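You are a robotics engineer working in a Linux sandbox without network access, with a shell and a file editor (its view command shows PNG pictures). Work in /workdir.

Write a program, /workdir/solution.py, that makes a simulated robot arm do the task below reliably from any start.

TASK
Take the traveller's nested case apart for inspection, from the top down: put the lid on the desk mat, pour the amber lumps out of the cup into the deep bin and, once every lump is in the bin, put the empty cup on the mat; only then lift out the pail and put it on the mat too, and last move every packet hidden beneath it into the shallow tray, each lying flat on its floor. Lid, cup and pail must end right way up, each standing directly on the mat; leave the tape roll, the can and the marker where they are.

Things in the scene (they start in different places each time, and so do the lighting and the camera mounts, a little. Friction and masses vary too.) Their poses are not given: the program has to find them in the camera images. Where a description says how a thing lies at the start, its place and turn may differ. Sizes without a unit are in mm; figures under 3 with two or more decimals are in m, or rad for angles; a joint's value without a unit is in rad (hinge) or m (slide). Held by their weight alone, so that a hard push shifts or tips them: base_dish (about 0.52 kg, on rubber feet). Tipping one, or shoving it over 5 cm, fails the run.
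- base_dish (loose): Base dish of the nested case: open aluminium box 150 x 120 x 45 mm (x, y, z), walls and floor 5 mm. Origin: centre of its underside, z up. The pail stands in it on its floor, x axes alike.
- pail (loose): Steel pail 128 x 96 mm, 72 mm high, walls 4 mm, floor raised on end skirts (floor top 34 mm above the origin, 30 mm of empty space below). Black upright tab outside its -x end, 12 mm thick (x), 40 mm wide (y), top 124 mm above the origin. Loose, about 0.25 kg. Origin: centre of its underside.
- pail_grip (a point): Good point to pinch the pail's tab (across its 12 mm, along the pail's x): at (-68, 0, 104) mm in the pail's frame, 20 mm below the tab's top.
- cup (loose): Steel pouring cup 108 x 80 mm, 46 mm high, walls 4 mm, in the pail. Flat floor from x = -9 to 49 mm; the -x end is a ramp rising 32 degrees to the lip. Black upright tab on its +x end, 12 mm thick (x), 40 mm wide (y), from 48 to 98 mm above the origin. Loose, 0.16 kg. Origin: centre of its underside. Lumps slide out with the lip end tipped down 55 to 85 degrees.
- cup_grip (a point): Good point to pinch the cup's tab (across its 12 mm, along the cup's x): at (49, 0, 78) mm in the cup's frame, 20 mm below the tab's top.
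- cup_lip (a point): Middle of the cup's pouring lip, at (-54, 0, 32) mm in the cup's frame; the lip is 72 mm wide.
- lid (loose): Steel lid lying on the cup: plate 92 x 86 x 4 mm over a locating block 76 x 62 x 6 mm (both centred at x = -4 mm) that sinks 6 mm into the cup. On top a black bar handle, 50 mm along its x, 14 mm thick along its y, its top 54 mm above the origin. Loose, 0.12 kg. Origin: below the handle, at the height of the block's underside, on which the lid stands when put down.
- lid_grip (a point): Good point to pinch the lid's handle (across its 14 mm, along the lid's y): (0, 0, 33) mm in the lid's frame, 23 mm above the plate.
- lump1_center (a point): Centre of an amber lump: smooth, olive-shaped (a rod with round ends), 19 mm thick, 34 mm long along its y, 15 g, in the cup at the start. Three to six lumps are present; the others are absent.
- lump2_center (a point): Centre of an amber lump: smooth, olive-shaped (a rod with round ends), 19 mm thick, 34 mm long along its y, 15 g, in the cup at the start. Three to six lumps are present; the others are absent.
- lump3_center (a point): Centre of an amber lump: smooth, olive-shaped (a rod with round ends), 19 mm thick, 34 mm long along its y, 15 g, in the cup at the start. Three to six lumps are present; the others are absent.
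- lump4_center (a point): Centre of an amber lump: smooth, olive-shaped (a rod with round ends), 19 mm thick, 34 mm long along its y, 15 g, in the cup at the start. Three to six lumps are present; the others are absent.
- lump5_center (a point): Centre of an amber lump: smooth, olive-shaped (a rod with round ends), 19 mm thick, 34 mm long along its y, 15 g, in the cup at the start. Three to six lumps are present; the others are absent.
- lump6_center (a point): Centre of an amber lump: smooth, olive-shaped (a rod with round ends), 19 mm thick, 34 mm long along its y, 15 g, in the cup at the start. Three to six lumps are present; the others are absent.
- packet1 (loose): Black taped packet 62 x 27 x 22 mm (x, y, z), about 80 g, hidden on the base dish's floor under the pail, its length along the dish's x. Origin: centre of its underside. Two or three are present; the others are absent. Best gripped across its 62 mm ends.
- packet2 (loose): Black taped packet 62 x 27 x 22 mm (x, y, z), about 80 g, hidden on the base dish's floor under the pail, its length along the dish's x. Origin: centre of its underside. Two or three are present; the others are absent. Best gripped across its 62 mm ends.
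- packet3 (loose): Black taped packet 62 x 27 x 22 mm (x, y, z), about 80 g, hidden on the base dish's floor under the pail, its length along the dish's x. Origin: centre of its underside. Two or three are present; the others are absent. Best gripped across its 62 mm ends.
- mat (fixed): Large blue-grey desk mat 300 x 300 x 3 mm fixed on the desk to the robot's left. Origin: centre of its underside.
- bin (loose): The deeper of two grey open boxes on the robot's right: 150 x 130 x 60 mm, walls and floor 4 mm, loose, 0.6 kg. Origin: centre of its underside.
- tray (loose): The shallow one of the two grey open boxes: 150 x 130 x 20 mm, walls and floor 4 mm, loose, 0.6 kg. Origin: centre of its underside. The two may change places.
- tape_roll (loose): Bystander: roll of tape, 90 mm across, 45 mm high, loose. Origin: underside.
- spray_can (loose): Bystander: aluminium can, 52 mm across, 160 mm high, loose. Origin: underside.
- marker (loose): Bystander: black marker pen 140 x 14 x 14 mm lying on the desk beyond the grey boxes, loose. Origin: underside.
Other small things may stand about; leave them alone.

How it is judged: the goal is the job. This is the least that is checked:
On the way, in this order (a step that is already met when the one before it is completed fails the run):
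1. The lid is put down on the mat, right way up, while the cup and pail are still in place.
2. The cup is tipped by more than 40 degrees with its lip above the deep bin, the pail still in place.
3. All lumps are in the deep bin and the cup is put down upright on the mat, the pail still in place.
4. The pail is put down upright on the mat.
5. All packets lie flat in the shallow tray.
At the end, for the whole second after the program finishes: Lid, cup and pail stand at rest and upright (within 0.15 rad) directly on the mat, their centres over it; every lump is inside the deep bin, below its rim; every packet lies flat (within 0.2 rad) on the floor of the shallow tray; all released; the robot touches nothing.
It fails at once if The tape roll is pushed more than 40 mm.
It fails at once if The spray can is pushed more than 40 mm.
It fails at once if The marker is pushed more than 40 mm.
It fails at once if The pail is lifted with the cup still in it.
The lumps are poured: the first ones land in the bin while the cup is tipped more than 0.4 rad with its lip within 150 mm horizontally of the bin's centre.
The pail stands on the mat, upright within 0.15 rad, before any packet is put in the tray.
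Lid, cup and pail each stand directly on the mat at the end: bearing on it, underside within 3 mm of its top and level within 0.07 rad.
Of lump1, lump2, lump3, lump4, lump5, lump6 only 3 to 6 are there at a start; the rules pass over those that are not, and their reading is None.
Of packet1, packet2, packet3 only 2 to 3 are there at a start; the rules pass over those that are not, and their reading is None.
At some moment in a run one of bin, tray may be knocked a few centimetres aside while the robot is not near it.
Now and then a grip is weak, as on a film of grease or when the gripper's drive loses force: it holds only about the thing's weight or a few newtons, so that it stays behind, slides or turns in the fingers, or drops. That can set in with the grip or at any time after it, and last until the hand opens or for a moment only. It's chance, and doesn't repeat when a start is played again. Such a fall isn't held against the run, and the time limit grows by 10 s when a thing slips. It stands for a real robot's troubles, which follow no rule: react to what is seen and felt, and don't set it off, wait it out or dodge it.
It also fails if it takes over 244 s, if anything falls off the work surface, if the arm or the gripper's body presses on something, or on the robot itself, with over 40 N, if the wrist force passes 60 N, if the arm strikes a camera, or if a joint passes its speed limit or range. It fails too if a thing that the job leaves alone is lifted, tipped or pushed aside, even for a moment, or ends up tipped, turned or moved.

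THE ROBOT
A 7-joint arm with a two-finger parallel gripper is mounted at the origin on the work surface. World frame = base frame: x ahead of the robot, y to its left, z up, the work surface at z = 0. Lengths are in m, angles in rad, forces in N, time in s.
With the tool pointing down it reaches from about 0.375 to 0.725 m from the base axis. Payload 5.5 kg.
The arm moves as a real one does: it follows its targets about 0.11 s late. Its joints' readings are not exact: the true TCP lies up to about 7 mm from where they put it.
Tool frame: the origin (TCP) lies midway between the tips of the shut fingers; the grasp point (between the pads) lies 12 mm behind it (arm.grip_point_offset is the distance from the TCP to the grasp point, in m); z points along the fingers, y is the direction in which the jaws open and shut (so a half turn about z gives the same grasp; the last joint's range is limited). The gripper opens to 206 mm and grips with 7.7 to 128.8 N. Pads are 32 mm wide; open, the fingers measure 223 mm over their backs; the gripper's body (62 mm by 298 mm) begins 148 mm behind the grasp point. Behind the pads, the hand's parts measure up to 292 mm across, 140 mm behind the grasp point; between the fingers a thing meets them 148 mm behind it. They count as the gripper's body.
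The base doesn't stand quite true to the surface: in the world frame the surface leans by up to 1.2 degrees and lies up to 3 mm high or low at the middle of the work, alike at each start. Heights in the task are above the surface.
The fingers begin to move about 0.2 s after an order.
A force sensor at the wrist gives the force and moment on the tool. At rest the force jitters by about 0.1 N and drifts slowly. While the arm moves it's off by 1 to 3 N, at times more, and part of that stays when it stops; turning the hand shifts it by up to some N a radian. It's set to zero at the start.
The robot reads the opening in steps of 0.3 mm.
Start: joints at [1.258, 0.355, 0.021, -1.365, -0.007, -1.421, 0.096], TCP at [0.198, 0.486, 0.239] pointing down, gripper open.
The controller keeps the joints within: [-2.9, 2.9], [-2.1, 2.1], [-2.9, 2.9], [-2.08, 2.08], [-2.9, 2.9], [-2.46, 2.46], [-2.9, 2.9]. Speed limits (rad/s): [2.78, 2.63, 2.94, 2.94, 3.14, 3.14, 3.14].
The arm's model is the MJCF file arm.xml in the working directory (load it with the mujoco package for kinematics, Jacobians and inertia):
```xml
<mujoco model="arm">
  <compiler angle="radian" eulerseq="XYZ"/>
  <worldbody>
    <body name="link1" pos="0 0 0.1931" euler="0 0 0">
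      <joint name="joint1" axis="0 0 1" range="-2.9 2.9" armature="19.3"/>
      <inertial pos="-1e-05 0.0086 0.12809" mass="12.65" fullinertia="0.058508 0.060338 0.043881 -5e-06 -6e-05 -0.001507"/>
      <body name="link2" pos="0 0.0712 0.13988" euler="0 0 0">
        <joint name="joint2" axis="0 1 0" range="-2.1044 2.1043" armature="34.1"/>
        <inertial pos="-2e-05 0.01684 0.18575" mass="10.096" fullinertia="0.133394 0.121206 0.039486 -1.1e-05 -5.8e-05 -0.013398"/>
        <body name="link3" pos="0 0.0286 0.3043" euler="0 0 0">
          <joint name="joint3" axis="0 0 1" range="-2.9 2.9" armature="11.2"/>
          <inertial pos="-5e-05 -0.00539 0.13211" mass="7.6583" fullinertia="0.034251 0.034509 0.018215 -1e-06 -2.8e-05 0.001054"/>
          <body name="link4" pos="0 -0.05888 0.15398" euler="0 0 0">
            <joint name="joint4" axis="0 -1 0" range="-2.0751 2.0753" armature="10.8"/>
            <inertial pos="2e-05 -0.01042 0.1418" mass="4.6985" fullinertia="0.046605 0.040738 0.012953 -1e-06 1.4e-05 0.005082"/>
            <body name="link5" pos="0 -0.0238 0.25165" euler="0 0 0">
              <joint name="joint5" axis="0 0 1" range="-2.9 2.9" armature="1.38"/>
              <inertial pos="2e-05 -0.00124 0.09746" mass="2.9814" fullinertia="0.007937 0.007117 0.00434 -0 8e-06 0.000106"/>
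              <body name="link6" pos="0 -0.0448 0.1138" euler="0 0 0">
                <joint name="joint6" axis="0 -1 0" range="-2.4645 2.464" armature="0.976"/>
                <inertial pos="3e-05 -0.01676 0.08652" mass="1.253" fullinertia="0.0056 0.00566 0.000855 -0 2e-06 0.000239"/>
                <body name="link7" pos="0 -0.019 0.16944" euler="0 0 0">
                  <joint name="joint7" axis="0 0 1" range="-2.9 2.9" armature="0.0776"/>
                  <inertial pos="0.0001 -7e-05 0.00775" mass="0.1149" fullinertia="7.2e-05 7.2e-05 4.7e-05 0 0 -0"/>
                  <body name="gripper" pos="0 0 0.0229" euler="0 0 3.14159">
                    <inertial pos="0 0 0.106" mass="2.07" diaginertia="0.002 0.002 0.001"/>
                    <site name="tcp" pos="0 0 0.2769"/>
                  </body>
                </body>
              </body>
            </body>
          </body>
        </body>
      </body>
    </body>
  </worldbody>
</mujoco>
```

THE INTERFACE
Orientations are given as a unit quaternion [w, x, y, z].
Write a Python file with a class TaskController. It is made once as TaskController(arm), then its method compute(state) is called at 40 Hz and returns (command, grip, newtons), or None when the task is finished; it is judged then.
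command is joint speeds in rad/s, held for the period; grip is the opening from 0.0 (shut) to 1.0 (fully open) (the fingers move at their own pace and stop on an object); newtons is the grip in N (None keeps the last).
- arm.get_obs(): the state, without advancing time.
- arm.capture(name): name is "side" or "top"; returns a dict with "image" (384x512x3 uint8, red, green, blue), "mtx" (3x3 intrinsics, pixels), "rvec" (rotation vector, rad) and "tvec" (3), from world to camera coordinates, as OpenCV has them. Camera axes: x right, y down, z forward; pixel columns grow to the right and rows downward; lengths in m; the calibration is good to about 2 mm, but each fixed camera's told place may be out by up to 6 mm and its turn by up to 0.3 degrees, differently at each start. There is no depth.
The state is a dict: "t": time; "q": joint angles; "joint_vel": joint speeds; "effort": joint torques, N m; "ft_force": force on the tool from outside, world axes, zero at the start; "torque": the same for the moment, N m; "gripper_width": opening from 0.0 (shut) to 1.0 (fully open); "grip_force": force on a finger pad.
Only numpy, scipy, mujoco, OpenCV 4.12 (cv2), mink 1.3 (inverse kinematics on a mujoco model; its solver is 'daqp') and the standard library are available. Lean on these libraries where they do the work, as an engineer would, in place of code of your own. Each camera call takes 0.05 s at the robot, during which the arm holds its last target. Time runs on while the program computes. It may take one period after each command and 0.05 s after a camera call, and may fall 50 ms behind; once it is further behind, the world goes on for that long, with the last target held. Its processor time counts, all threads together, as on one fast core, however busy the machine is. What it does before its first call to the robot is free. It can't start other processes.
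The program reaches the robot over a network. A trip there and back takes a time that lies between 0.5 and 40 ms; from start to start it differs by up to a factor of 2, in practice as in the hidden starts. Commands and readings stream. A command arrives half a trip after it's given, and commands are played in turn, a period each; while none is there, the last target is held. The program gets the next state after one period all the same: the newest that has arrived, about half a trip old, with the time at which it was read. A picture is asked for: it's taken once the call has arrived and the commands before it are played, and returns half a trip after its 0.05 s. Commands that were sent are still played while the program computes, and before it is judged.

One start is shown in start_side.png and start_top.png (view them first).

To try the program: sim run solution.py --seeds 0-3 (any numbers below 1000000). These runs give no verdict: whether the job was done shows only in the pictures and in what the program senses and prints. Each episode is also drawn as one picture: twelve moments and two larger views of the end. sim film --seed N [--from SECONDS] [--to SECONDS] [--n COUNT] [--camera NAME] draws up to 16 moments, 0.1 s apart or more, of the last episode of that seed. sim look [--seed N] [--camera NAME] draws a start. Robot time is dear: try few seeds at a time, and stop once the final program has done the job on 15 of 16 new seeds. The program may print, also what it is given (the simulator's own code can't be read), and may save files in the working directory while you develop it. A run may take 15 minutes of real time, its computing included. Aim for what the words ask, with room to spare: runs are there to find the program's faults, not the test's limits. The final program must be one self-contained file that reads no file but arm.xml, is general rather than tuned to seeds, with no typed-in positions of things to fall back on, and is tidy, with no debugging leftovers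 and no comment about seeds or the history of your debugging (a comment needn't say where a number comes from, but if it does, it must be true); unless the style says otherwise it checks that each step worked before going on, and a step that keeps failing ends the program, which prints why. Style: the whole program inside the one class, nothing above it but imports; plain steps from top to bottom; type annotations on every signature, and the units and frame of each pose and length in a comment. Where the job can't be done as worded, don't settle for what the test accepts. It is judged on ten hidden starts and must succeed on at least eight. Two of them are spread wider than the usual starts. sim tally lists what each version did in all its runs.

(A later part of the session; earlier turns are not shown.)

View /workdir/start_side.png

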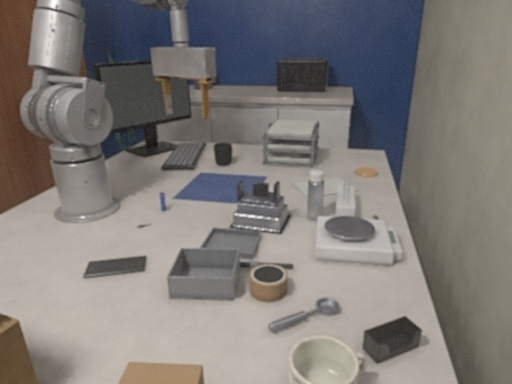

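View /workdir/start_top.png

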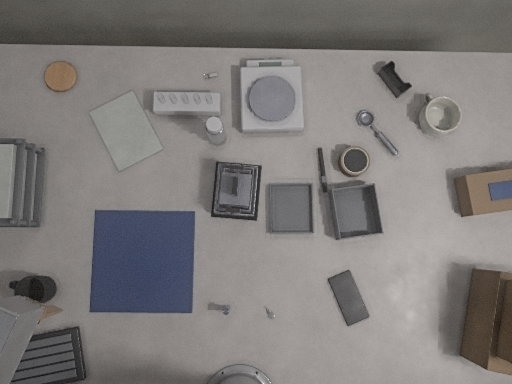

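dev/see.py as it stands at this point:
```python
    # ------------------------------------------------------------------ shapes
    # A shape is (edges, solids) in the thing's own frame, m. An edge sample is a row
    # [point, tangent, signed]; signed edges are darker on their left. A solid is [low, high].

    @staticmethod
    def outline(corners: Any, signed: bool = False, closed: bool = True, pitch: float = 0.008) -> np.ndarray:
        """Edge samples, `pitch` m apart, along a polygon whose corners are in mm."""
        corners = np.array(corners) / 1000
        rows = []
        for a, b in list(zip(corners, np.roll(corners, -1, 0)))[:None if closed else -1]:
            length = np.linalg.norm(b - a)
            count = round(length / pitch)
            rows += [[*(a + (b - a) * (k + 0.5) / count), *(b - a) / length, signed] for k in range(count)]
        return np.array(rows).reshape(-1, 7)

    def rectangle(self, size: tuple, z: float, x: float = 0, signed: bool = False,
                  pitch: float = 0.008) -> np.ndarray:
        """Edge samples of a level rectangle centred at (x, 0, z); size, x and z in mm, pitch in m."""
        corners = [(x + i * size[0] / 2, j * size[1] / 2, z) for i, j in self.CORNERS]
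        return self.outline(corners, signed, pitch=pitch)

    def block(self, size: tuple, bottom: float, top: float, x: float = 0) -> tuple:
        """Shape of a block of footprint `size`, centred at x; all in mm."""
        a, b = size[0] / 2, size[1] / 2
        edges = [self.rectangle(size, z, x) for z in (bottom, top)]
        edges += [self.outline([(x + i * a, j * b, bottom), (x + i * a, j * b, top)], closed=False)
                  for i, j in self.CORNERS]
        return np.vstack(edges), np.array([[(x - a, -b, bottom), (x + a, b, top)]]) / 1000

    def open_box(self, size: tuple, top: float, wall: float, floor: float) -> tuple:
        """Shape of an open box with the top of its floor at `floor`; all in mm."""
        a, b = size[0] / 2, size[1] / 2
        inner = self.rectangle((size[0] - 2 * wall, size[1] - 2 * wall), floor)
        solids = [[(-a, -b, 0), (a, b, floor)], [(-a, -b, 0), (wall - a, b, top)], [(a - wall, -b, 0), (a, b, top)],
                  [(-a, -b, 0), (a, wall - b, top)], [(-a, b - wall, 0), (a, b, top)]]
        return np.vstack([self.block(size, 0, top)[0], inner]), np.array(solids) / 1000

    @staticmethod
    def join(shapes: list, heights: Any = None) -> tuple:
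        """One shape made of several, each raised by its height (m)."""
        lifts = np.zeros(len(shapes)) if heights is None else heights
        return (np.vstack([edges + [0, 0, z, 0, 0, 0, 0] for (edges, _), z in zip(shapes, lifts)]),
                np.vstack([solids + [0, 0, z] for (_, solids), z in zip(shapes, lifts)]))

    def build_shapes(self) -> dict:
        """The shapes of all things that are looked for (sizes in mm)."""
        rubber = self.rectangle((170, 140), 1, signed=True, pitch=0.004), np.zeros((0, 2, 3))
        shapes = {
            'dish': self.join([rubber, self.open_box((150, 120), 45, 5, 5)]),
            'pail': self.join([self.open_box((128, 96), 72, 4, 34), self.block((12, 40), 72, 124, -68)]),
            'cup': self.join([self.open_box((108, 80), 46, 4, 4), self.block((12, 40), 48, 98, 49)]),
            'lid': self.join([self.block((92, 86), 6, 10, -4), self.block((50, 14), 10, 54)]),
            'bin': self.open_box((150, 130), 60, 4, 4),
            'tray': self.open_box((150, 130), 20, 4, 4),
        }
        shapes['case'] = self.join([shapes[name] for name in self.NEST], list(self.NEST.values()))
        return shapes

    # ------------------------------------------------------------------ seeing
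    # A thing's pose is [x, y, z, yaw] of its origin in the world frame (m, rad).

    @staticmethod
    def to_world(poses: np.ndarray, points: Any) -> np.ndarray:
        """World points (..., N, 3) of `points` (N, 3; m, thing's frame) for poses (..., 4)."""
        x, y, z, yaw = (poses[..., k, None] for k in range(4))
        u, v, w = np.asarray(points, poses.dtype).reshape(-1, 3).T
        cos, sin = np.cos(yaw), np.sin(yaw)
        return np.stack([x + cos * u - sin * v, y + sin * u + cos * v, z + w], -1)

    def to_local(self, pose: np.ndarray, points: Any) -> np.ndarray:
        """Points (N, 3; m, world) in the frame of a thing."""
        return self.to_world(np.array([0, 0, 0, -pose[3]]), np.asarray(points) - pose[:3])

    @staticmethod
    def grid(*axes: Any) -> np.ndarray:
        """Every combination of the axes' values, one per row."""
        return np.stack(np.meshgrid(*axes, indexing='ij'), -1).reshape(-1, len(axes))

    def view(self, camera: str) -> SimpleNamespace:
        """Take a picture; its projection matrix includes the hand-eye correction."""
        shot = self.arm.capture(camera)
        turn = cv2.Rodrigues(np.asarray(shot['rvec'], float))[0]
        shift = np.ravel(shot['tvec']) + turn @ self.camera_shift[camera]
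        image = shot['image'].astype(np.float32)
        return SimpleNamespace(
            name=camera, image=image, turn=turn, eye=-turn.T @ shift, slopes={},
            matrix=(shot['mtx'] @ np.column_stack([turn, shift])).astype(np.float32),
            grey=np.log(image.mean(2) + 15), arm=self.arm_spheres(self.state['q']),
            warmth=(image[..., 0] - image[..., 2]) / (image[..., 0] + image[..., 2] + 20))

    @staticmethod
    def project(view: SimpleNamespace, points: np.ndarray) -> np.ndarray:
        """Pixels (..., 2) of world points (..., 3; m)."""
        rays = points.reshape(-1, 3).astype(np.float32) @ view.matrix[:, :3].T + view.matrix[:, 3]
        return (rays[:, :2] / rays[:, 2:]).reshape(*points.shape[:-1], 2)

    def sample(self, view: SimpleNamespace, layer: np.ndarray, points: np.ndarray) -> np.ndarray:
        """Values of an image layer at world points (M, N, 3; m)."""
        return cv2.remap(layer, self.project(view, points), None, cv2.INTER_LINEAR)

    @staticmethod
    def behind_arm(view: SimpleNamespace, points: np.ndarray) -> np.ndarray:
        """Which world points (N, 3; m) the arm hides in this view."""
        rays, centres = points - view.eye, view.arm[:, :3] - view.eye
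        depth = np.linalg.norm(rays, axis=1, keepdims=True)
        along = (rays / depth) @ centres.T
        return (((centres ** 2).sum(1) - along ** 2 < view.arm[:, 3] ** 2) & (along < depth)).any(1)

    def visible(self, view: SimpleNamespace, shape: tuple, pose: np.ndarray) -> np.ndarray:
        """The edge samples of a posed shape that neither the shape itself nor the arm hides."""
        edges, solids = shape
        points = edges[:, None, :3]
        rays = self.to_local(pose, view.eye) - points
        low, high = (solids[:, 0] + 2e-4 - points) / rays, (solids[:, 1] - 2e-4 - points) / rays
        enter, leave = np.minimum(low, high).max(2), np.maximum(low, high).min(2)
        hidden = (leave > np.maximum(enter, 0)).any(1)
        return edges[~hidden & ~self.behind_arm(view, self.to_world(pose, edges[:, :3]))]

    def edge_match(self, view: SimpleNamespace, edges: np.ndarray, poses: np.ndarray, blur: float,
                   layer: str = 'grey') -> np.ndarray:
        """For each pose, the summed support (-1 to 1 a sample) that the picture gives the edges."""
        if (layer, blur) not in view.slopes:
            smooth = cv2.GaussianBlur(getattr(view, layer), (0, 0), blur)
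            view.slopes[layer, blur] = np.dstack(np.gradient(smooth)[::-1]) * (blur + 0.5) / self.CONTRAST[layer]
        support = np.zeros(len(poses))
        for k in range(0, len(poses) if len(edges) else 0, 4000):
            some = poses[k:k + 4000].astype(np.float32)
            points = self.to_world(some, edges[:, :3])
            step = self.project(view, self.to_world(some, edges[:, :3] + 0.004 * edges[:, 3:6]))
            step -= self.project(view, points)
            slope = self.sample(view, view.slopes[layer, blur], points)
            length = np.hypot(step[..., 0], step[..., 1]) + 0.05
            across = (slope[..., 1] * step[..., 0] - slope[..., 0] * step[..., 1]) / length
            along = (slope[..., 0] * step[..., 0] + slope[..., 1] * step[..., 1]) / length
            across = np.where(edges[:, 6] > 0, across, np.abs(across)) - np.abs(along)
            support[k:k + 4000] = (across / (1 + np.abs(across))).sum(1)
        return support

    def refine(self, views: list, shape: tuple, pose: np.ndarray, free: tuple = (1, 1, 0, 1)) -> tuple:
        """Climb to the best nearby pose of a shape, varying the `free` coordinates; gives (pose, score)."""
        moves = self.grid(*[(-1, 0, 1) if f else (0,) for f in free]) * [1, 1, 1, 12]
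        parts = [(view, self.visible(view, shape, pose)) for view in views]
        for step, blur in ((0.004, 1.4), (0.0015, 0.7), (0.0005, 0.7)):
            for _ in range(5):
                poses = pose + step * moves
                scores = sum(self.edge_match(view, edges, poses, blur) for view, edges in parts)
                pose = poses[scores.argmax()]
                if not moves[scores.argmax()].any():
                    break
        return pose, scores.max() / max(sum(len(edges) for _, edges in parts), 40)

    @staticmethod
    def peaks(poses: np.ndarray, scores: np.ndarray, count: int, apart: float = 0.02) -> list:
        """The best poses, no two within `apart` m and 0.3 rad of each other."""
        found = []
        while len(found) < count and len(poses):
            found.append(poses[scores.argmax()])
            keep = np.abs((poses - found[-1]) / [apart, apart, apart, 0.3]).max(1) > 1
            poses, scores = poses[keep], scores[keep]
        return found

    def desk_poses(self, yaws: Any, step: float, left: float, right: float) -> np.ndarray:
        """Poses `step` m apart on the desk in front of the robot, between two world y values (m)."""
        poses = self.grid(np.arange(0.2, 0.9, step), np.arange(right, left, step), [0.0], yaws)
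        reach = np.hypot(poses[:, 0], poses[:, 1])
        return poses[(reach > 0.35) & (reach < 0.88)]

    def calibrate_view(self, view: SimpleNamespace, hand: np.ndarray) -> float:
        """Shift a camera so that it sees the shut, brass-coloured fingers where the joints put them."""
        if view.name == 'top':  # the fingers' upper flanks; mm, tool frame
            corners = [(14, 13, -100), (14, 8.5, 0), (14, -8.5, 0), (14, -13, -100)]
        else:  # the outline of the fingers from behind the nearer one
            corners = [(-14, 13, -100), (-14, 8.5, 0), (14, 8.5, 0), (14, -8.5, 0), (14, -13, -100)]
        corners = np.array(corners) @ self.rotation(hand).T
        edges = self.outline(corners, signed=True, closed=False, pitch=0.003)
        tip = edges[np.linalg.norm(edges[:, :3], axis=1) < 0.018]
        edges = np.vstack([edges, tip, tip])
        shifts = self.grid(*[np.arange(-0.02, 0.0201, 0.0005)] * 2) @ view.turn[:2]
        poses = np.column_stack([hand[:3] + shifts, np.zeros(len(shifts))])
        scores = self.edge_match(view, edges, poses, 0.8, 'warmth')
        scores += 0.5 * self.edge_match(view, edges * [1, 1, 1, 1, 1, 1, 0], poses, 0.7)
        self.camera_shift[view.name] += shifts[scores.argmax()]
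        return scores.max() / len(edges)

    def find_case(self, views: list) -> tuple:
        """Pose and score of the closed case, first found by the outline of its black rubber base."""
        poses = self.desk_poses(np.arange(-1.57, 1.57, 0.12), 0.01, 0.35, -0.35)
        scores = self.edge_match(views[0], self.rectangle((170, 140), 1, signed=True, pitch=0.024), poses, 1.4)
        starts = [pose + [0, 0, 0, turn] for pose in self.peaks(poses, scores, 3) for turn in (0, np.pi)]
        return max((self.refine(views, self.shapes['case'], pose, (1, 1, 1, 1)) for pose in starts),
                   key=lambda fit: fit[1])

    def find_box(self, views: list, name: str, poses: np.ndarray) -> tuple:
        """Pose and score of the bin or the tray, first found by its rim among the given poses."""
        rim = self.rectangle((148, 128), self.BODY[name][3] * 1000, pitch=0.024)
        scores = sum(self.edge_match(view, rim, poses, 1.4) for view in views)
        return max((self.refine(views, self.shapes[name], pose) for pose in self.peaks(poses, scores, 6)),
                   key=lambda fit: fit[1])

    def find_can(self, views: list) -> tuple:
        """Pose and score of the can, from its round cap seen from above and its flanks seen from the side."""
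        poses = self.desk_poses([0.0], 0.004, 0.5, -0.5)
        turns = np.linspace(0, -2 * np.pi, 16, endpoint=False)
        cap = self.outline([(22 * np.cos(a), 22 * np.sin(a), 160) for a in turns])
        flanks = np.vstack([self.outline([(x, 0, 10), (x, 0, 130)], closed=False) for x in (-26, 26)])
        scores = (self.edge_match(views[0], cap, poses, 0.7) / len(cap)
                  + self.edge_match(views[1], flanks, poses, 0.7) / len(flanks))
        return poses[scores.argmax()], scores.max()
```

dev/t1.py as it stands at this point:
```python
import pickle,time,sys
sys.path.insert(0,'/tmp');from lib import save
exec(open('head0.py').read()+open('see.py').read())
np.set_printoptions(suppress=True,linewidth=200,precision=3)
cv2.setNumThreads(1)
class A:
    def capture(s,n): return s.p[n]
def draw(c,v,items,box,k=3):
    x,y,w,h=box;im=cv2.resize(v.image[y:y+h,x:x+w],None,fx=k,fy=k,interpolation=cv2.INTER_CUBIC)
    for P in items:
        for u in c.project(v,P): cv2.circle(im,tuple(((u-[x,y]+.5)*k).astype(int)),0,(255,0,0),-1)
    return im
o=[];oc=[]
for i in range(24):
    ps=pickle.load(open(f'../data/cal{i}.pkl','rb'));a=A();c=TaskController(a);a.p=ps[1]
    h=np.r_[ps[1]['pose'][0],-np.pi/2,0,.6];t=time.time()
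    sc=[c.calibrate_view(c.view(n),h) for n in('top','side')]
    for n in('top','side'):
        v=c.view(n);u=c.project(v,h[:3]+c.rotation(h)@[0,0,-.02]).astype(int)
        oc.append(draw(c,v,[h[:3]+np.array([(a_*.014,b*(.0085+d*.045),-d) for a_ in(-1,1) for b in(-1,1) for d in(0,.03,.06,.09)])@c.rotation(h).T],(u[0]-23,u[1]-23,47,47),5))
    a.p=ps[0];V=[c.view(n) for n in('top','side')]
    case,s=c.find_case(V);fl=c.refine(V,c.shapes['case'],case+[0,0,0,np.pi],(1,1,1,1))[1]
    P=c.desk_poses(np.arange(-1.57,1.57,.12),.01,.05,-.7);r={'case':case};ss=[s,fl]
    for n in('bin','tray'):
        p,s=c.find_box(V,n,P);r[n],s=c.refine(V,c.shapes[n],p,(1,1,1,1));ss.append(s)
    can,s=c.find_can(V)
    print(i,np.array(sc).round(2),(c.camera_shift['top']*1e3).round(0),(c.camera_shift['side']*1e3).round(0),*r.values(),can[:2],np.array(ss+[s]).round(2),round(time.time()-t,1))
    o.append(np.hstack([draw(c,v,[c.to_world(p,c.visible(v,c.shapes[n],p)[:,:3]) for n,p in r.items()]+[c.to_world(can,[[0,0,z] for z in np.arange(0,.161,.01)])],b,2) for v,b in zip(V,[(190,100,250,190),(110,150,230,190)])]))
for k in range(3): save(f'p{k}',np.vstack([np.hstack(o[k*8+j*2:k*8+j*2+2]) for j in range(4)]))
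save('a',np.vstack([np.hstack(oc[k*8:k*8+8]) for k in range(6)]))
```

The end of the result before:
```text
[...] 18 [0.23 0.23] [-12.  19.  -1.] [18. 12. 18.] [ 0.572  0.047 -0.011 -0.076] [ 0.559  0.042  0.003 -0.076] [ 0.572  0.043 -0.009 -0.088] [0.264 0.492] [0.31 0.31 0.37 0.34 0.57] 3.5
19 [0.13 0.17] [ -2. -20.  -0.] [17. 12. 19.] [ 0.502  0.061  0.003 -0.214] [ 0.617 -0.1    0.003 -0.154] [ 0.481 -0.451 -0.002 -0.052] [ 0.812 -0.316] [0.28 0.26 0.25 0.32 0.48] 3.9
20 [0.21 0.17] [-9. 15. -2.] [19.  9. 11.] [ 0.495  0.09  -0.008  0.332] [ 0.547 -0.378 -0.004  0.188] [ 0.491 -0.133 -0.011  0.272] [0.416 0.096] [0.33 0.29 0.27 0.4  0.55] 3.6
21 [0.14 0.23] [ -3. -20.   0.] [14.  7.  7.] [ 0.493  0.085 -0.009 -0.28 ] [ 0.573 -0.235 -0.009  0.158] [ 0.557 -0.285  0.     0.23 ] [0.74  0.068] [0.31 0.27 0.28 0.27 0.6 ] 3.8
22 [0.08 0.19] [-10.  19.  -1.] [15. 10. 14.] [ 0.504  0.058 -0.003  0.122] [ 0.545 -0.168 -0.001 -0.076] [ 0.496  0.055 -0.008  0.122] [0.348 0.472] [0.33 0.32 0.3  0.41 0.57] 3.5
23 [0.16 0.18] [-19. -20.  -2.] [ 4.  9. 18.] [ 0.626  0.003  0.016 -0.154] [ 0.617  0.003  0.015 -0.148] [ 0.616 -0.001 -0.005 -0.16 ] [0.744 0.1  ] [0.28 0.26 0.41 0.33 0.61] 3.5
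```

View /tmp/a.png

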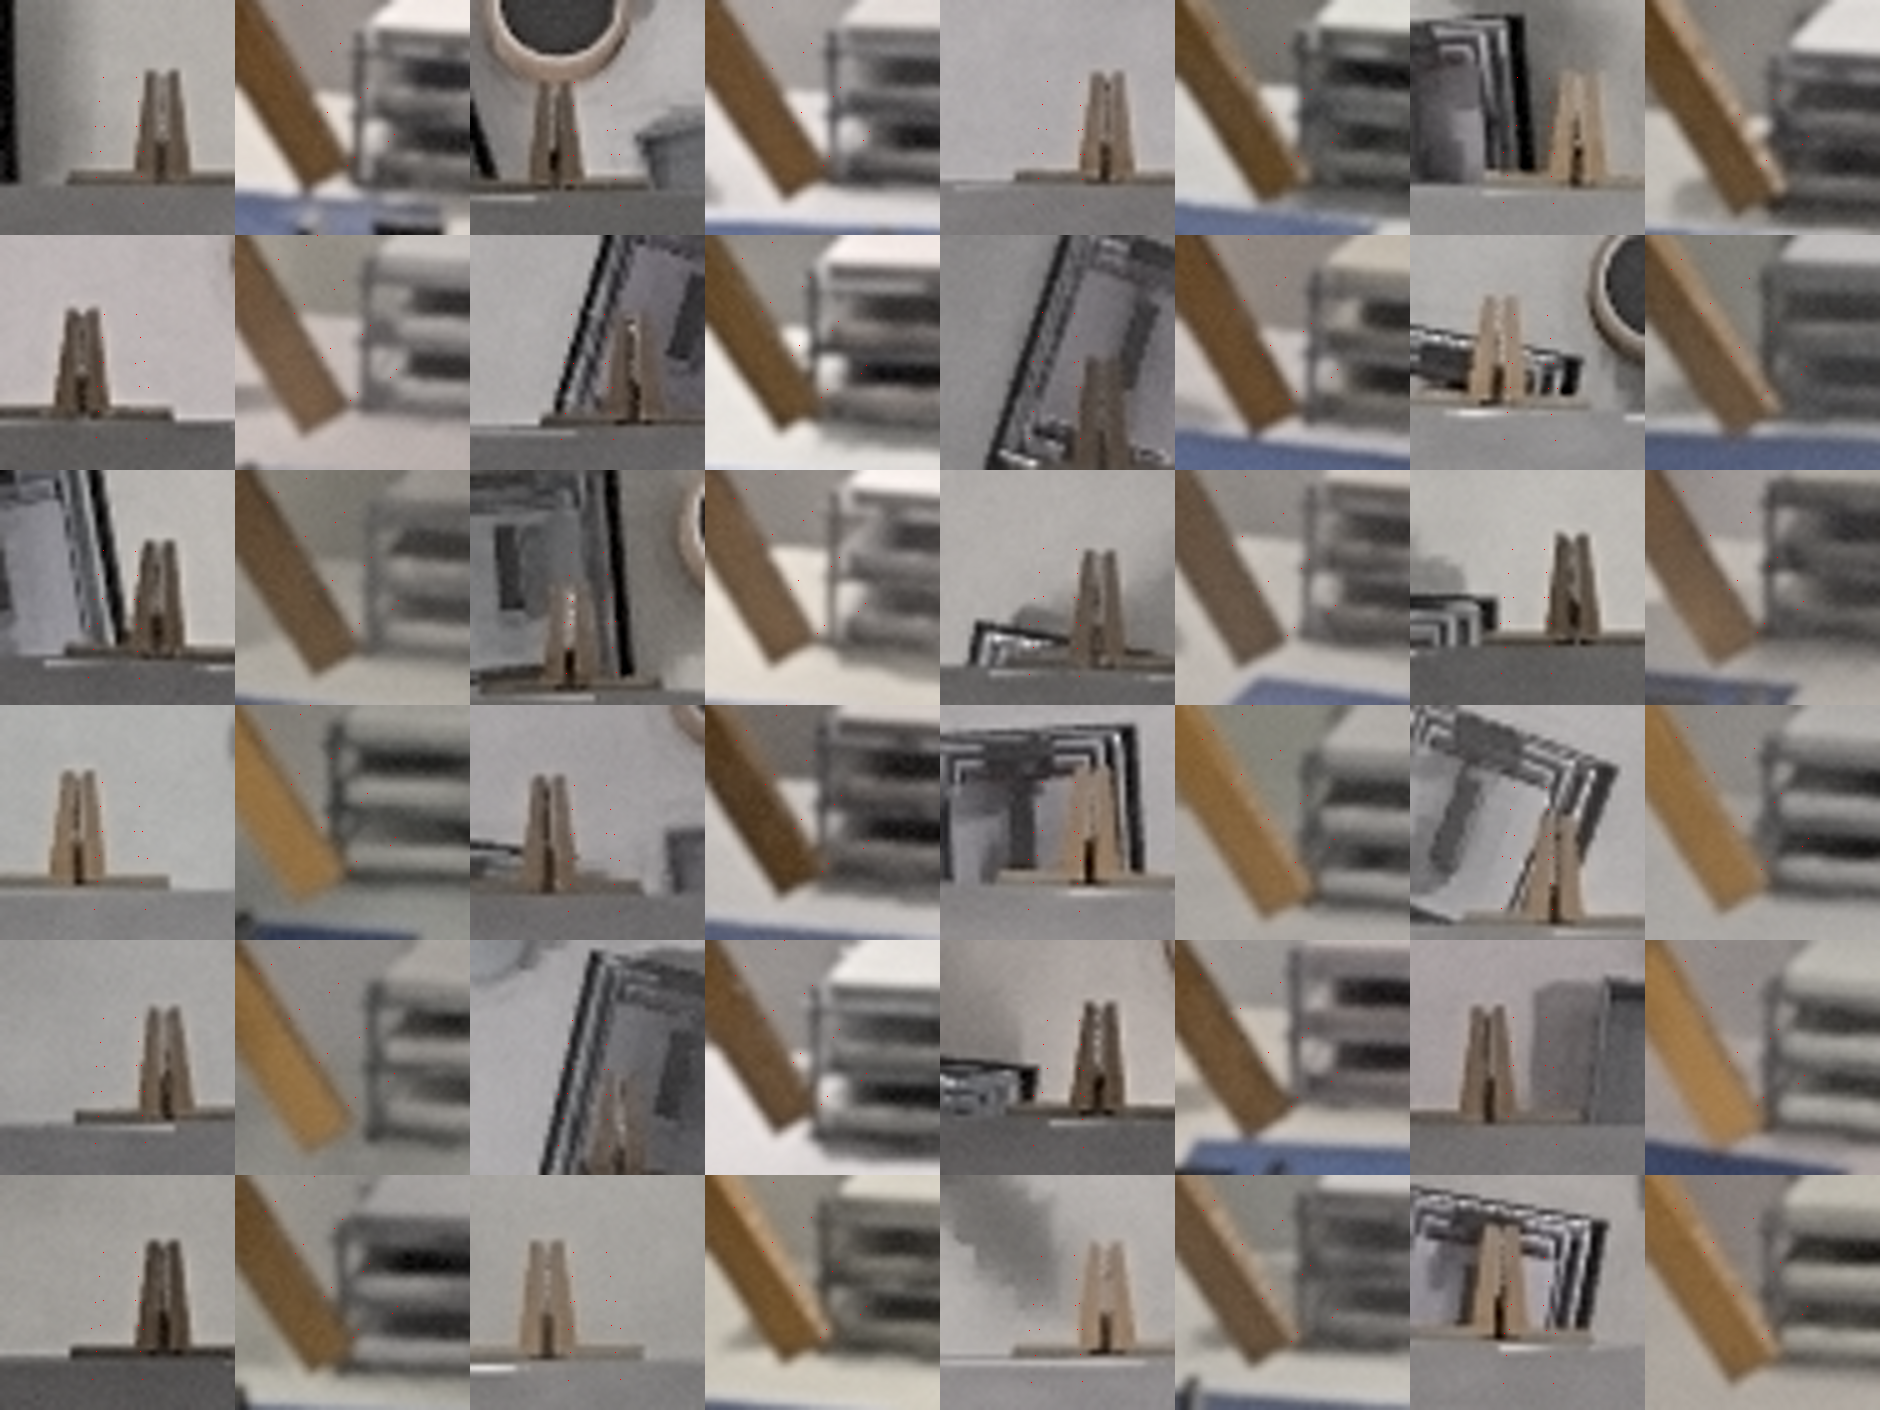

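```bash
cd /workdir/dev; sed -i 's/corners = np.array(corners) @ self.rotation(hand).T/corners = np.array(corners)[::-1] @ self.rotation(hand).T/' see.py; sed -i "s/;r={'case':case}/;P=P[np.hypot(*(P[:,:2]-case[:2]).T)>.12];r={'case':case}/; s/,0,(255,0,0),-1/,1,(255,0,0),-1/" t1.py; OMP_NUM_THREADS=1 python t1.py
```

View /tmp/a.png

View /tmp/p0.png

```text
0 [0.6  0.75] [ 0. -2.  0.] [-4. -2. -2.] [0.654 0.118 0.005 0.032] [ 0.553 -0.209  0.006 -0.088] [ 0.508 -0.402  0.002  0.206] [0.784 0.144] [0.44 0.37 0.46 0.51 0.83] 3.4
1 [0.51 0.77] [-17.   5.  -3.] [-2. -3. -6.] [0.612 0.073 0.007 0.302] [ 0.545 -0.452  0.006 -0.172] [ 0.591 -0.16   0.007  0.194] [0.776 0.088] [0.36 0.33 0.4  0.52 0.81] 3.4
2 [0.59 0.66] [ 1. -3.  0.] [ 4. -1. -3.] [ 0.497  0.042  0.005 -0.25 ] [ 0.49  -0.445  0.007 -0.118] [ 0.428 -0.141  0.004 -0.166] [0.78 0.08] [0.44 0.39 0.43 0.52 0.89] 3.1
3 [0.41 0.5 ] [-2. -6. -0.] [ -3.  -5. -11.] [0.628 0.065 0.009 0.104] [ 0.53  -0.277  0.004  0.11 ] [ 0.533 -0.3    0.002  0.092] [0.776 0.076] [0.4  0.34 0.34 0.34 1.1 ] 3.4
4 [0.69 0.75] [-7. -0. -1.] [-7. -4. -3.] [ 0.506  0.055  0.005 -0.178] [ 0.581 -0.338  0.003 -0.112] [ 0.513 -0.165  0.005  0.416] [0.78  0.108] [0.43 0.38 0.38 0.45 0.68] 3.3
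5 [0.39 0.71] [-6. -4. -1.] [-8. -3. -2.] [ 0.66  -0.051  0.008 -0.274] [ 0.481 -0.35   0.003 -0.064] [ 0.459 -0.097  0.005  0.374] [0.792 0.112] [0.4  0.36 0.46 0.53 0.93] 3.1
6 [0.43 0.8 ] [-6. -4. -1.] [-2. -1. -1.] [ 0.667 -0.064  0.008 -0.298] [ 0.509 -0.44  -0.002  0.128] [ 0.446 -0.143  0.004  0.188] [0.792 0.072] [0.41 0.39 0.36 0.45 0.73] 2.7
7 [0.34 0.57] [-2. -4. -0.] [-4. -1. -1.] [ 0.577 -0.011  0.007 -0.154] [ 0.438 -0.425  0.004  0.008] [ 0.479 -0.188  0.003  0.374] [0.788 0.124] [0.36 0.33 0.42 0.51 0.97] 3.1
8 [0.64 0.72] [-4. -8. -0.] [-6. -4. -6.] [0.645 0.07  0.006 0.194] [ 0.52  -0.243  0.005 -0.31 ] [ 0.424 -0.475  0.005 -0.082] [0.784 0.08 ] [0.4  0.36 0.39 0.5  0.72] 3.1
9 [0.32 0.72] [ 4. -2.  1.] [-8. -4. -4.] [0.671 0.004 0.008 0.062] [ 0.499 -0.345  0.     0.092] [ 0.425 -0.129  0.003  0.074] [0.772 0.116] [0.39 0.33 0.39 0.49 0.88] 2.9
10 [0.51 0.7 ] [-3. -1. -0.] [-7. -1.  1.] [ 0.538 -0.017  0.007 -0.16 ] [ 0.516 -0.315  0.004 -0.202] [ 0.388 -0.444  0.    -0.28 ] [0.768 0.072] [0.39 0.36 0.37 0.48 0.74] 2.6
11 [0.67 0.62] [-10.  -3.  -2.] [-5. -1.  0.] [ 0.562  0.08   0.005 -0.022] [ 0.584 -0.33   0.003 -0.094] [ 0.457 -0.124  0.005  0.458] [0.788 0.052] [0.42 0.38 0.38 0.5  0.8 ] 2.9
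12 [0.62 0.6 ] [-5.  1. -1.] [-10.  -3.  -2.] [ 0.5    0.111  0.007 -0.148] [ 0.542 -0.226  0.003 -0.04 ] [ 0.48  -0.466  0.001 -0.334] [0.792 0.1  ] [0.43 0.37 0.38 0.51 0.71] 3.1
13 [0.54 0.74] [4. 1. 1.] [-6. -2. -1.] [ 0.557  0.031  0.006 -0.13 ] [ 0.483 -0.451  0.004  0.086] [ 0.574 -0.173  0.005  0.044] [0.78 0.04] [0.43 0.37 0.44 0.56 0.83] 3.1
14 [0.37 0.65] [-8.  2. -1.] [-7. -5. -7.] [0.619 0.006 0.005 0.092] [ 0.478 -0.264  0.004  0.188] [ 0.428 -0.097 -0.004  0.134] [0.772 0.072] [0.4  0.36 0.41 0.38 0.74] 3.0
15 [0.35 0.68] [-9. -0. -1.] [-3. -2. -4.] [ 0.664  0.03   0.008 -0.346] [ 0.502 -0.198  0.005 -0.106] [ 0.425 -0.414  0.004 -0.052] [0.784 0.116] [0.37 0.32 0.36 0.46 0.83] 3.1
16 [0.62 0.67] [-10.  -7.  -2.] [-5. -4. -7.] [ 0.498  0.004  0.007 -0.046] [ 0.401 -0.17   0.004 -0.178] [ 0.463 -0.37   0.002 -0.022] [0.78  0.044] [0.43 0.39 0.4  0.51 0.83] 3.2
17 [0.27 0.73] [-11.   2.  -1.] [-8. -3. -3.] [ 0.66  -0.049  0.007 -0.202] [ 0.424 -0.134  0.002  0.242] [ 0.512 -0.394  0.004 -0.244] [0.76  0.072] [0.38 0.33 0.52 0.55 0.75] 3.1
18 [0.68 0.82] [-3.  0. -0.] [-6. -0.  2.] [ 0.562  0.066  0.003 -0.076] [ 0.53  -0.217  0.001 -0.076] [ 0.435 -0.428 -0.001  0.05 ] [0.784 0.036] [0.42 0.4  0.43 0.53 0.66] 3.1
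19 [0.61 0.61] [1. 2. 0.] [-2. -3. -5.] [ 0.499  0.039  0.006 -0.208] [ 0.61  -0.164  0.005 -0.106] [ 0.478 -0.471  0.004 -0.052] [0.764 0.1  ] [0.38 0.34 0.39 0.53 0.63] 3.1
20 [0.71 0.69] [-4. -8. -0.] [-5. -4. -7.] [0.491 0.112 0.001 0.332] [ 0.542 -0.354  0.004  0.206] [ 0.491 -0.108  0.002  0.278] [0.792 0.084] [0.48 0.39 0.4  0.48 0.9 ] 3.1
21 [0.54 0.61] [2. 3. 0.] [-4. -4. -6.] [ 0.487  0.062  0.005 -0.274] [ 0.511 -0.475  0.006 -0.088] [ 0.572 -0.264  0.007  0.218] [0.756 0.1  ] [0.43 0.39 0.43 0.51 0.81] 3.3
22 [0.49 0.6 ] [-6. -5. -1.] [-9. -2. -0.] [0.5   0.082 0.005 0.122] [ 0.535 -0.374  0.005 -0.046] [ 0.548 -0.144  0.006 -0.088] [0.764 0.072] [0.42 0.4  0.39 0.47 0.87] 3.6
23 [0.41 0.66] [-4. -4. -0.] [-13.  -6.  -7.] [ 0.613 -0.014  0.009 -0.148] [ 0.521 -0.217  0.005  0.02 ] [ 0.545 -0.44   0.006 -0.136] [0.764 0.1  ] [0.41 0.36 0.42 0.5  0.76] 3.4
```

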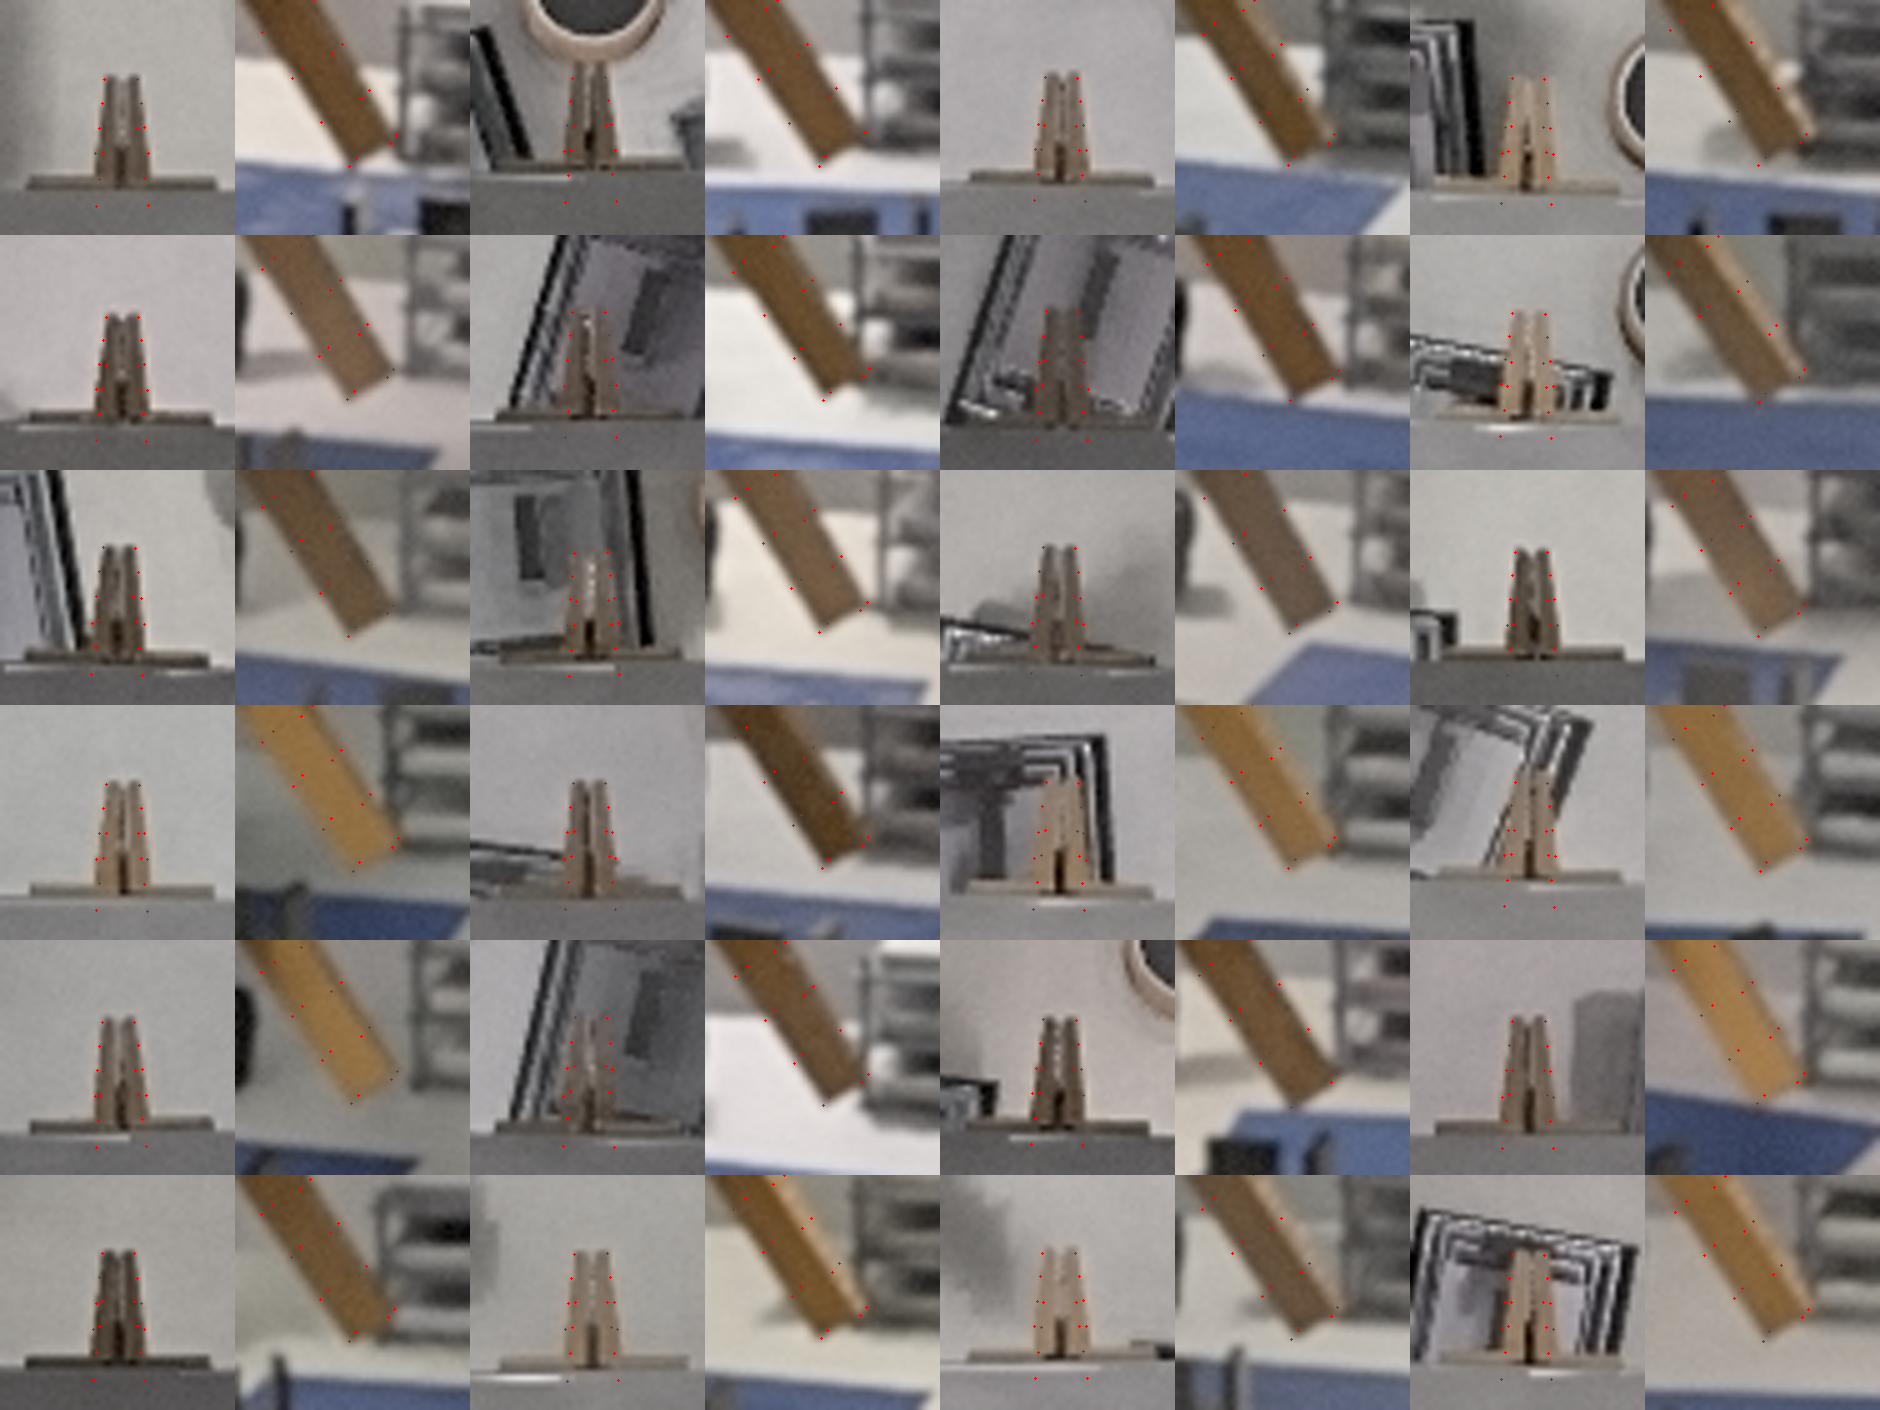

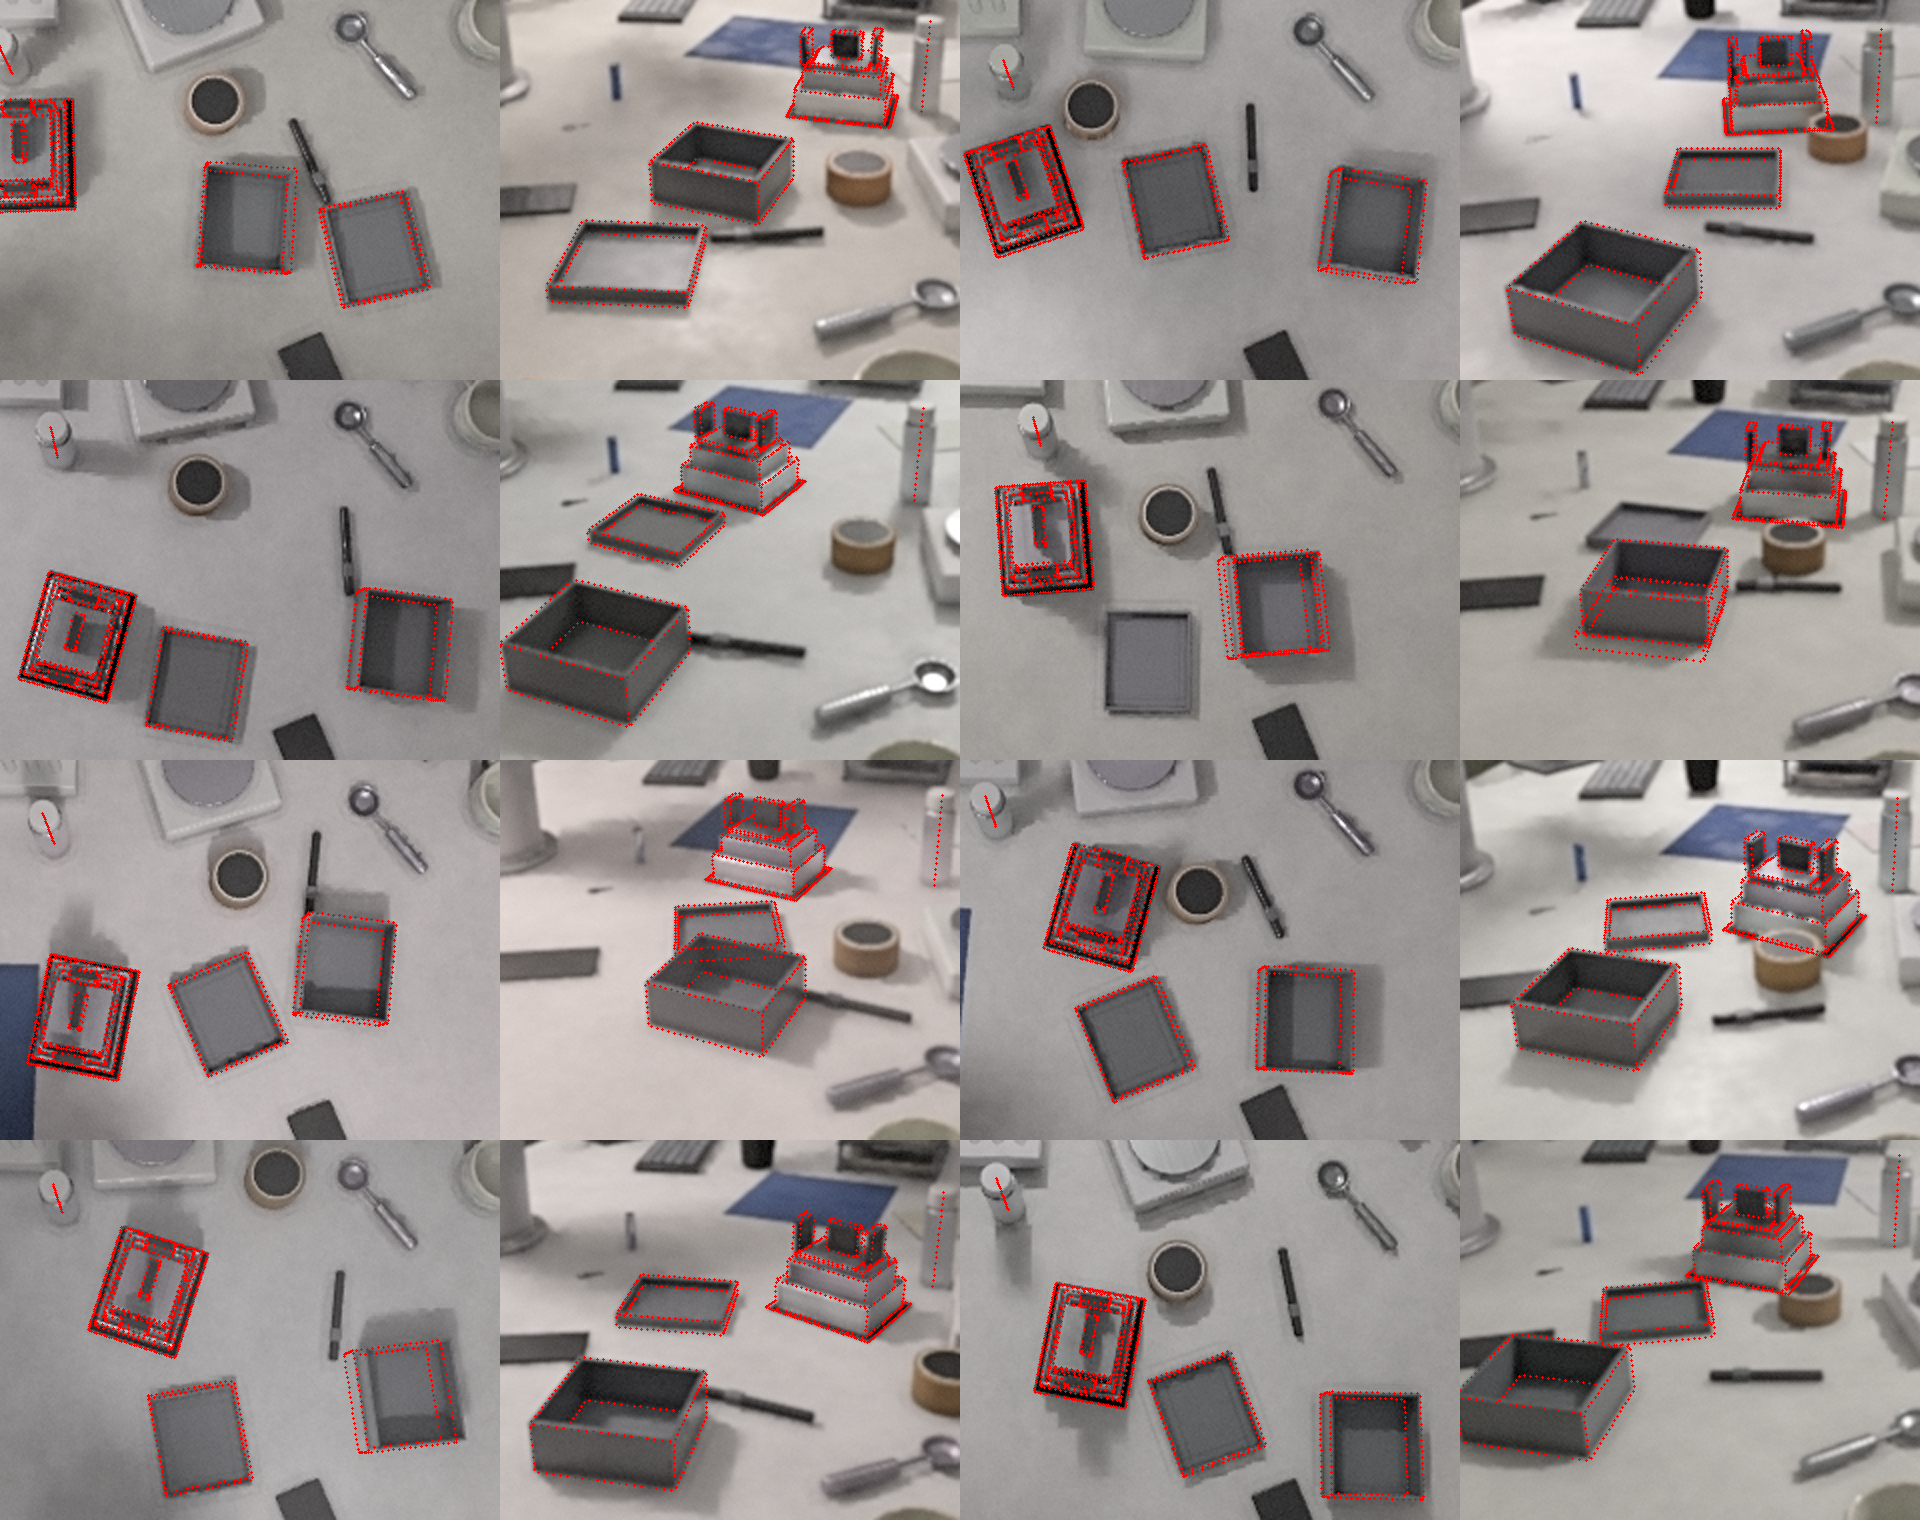

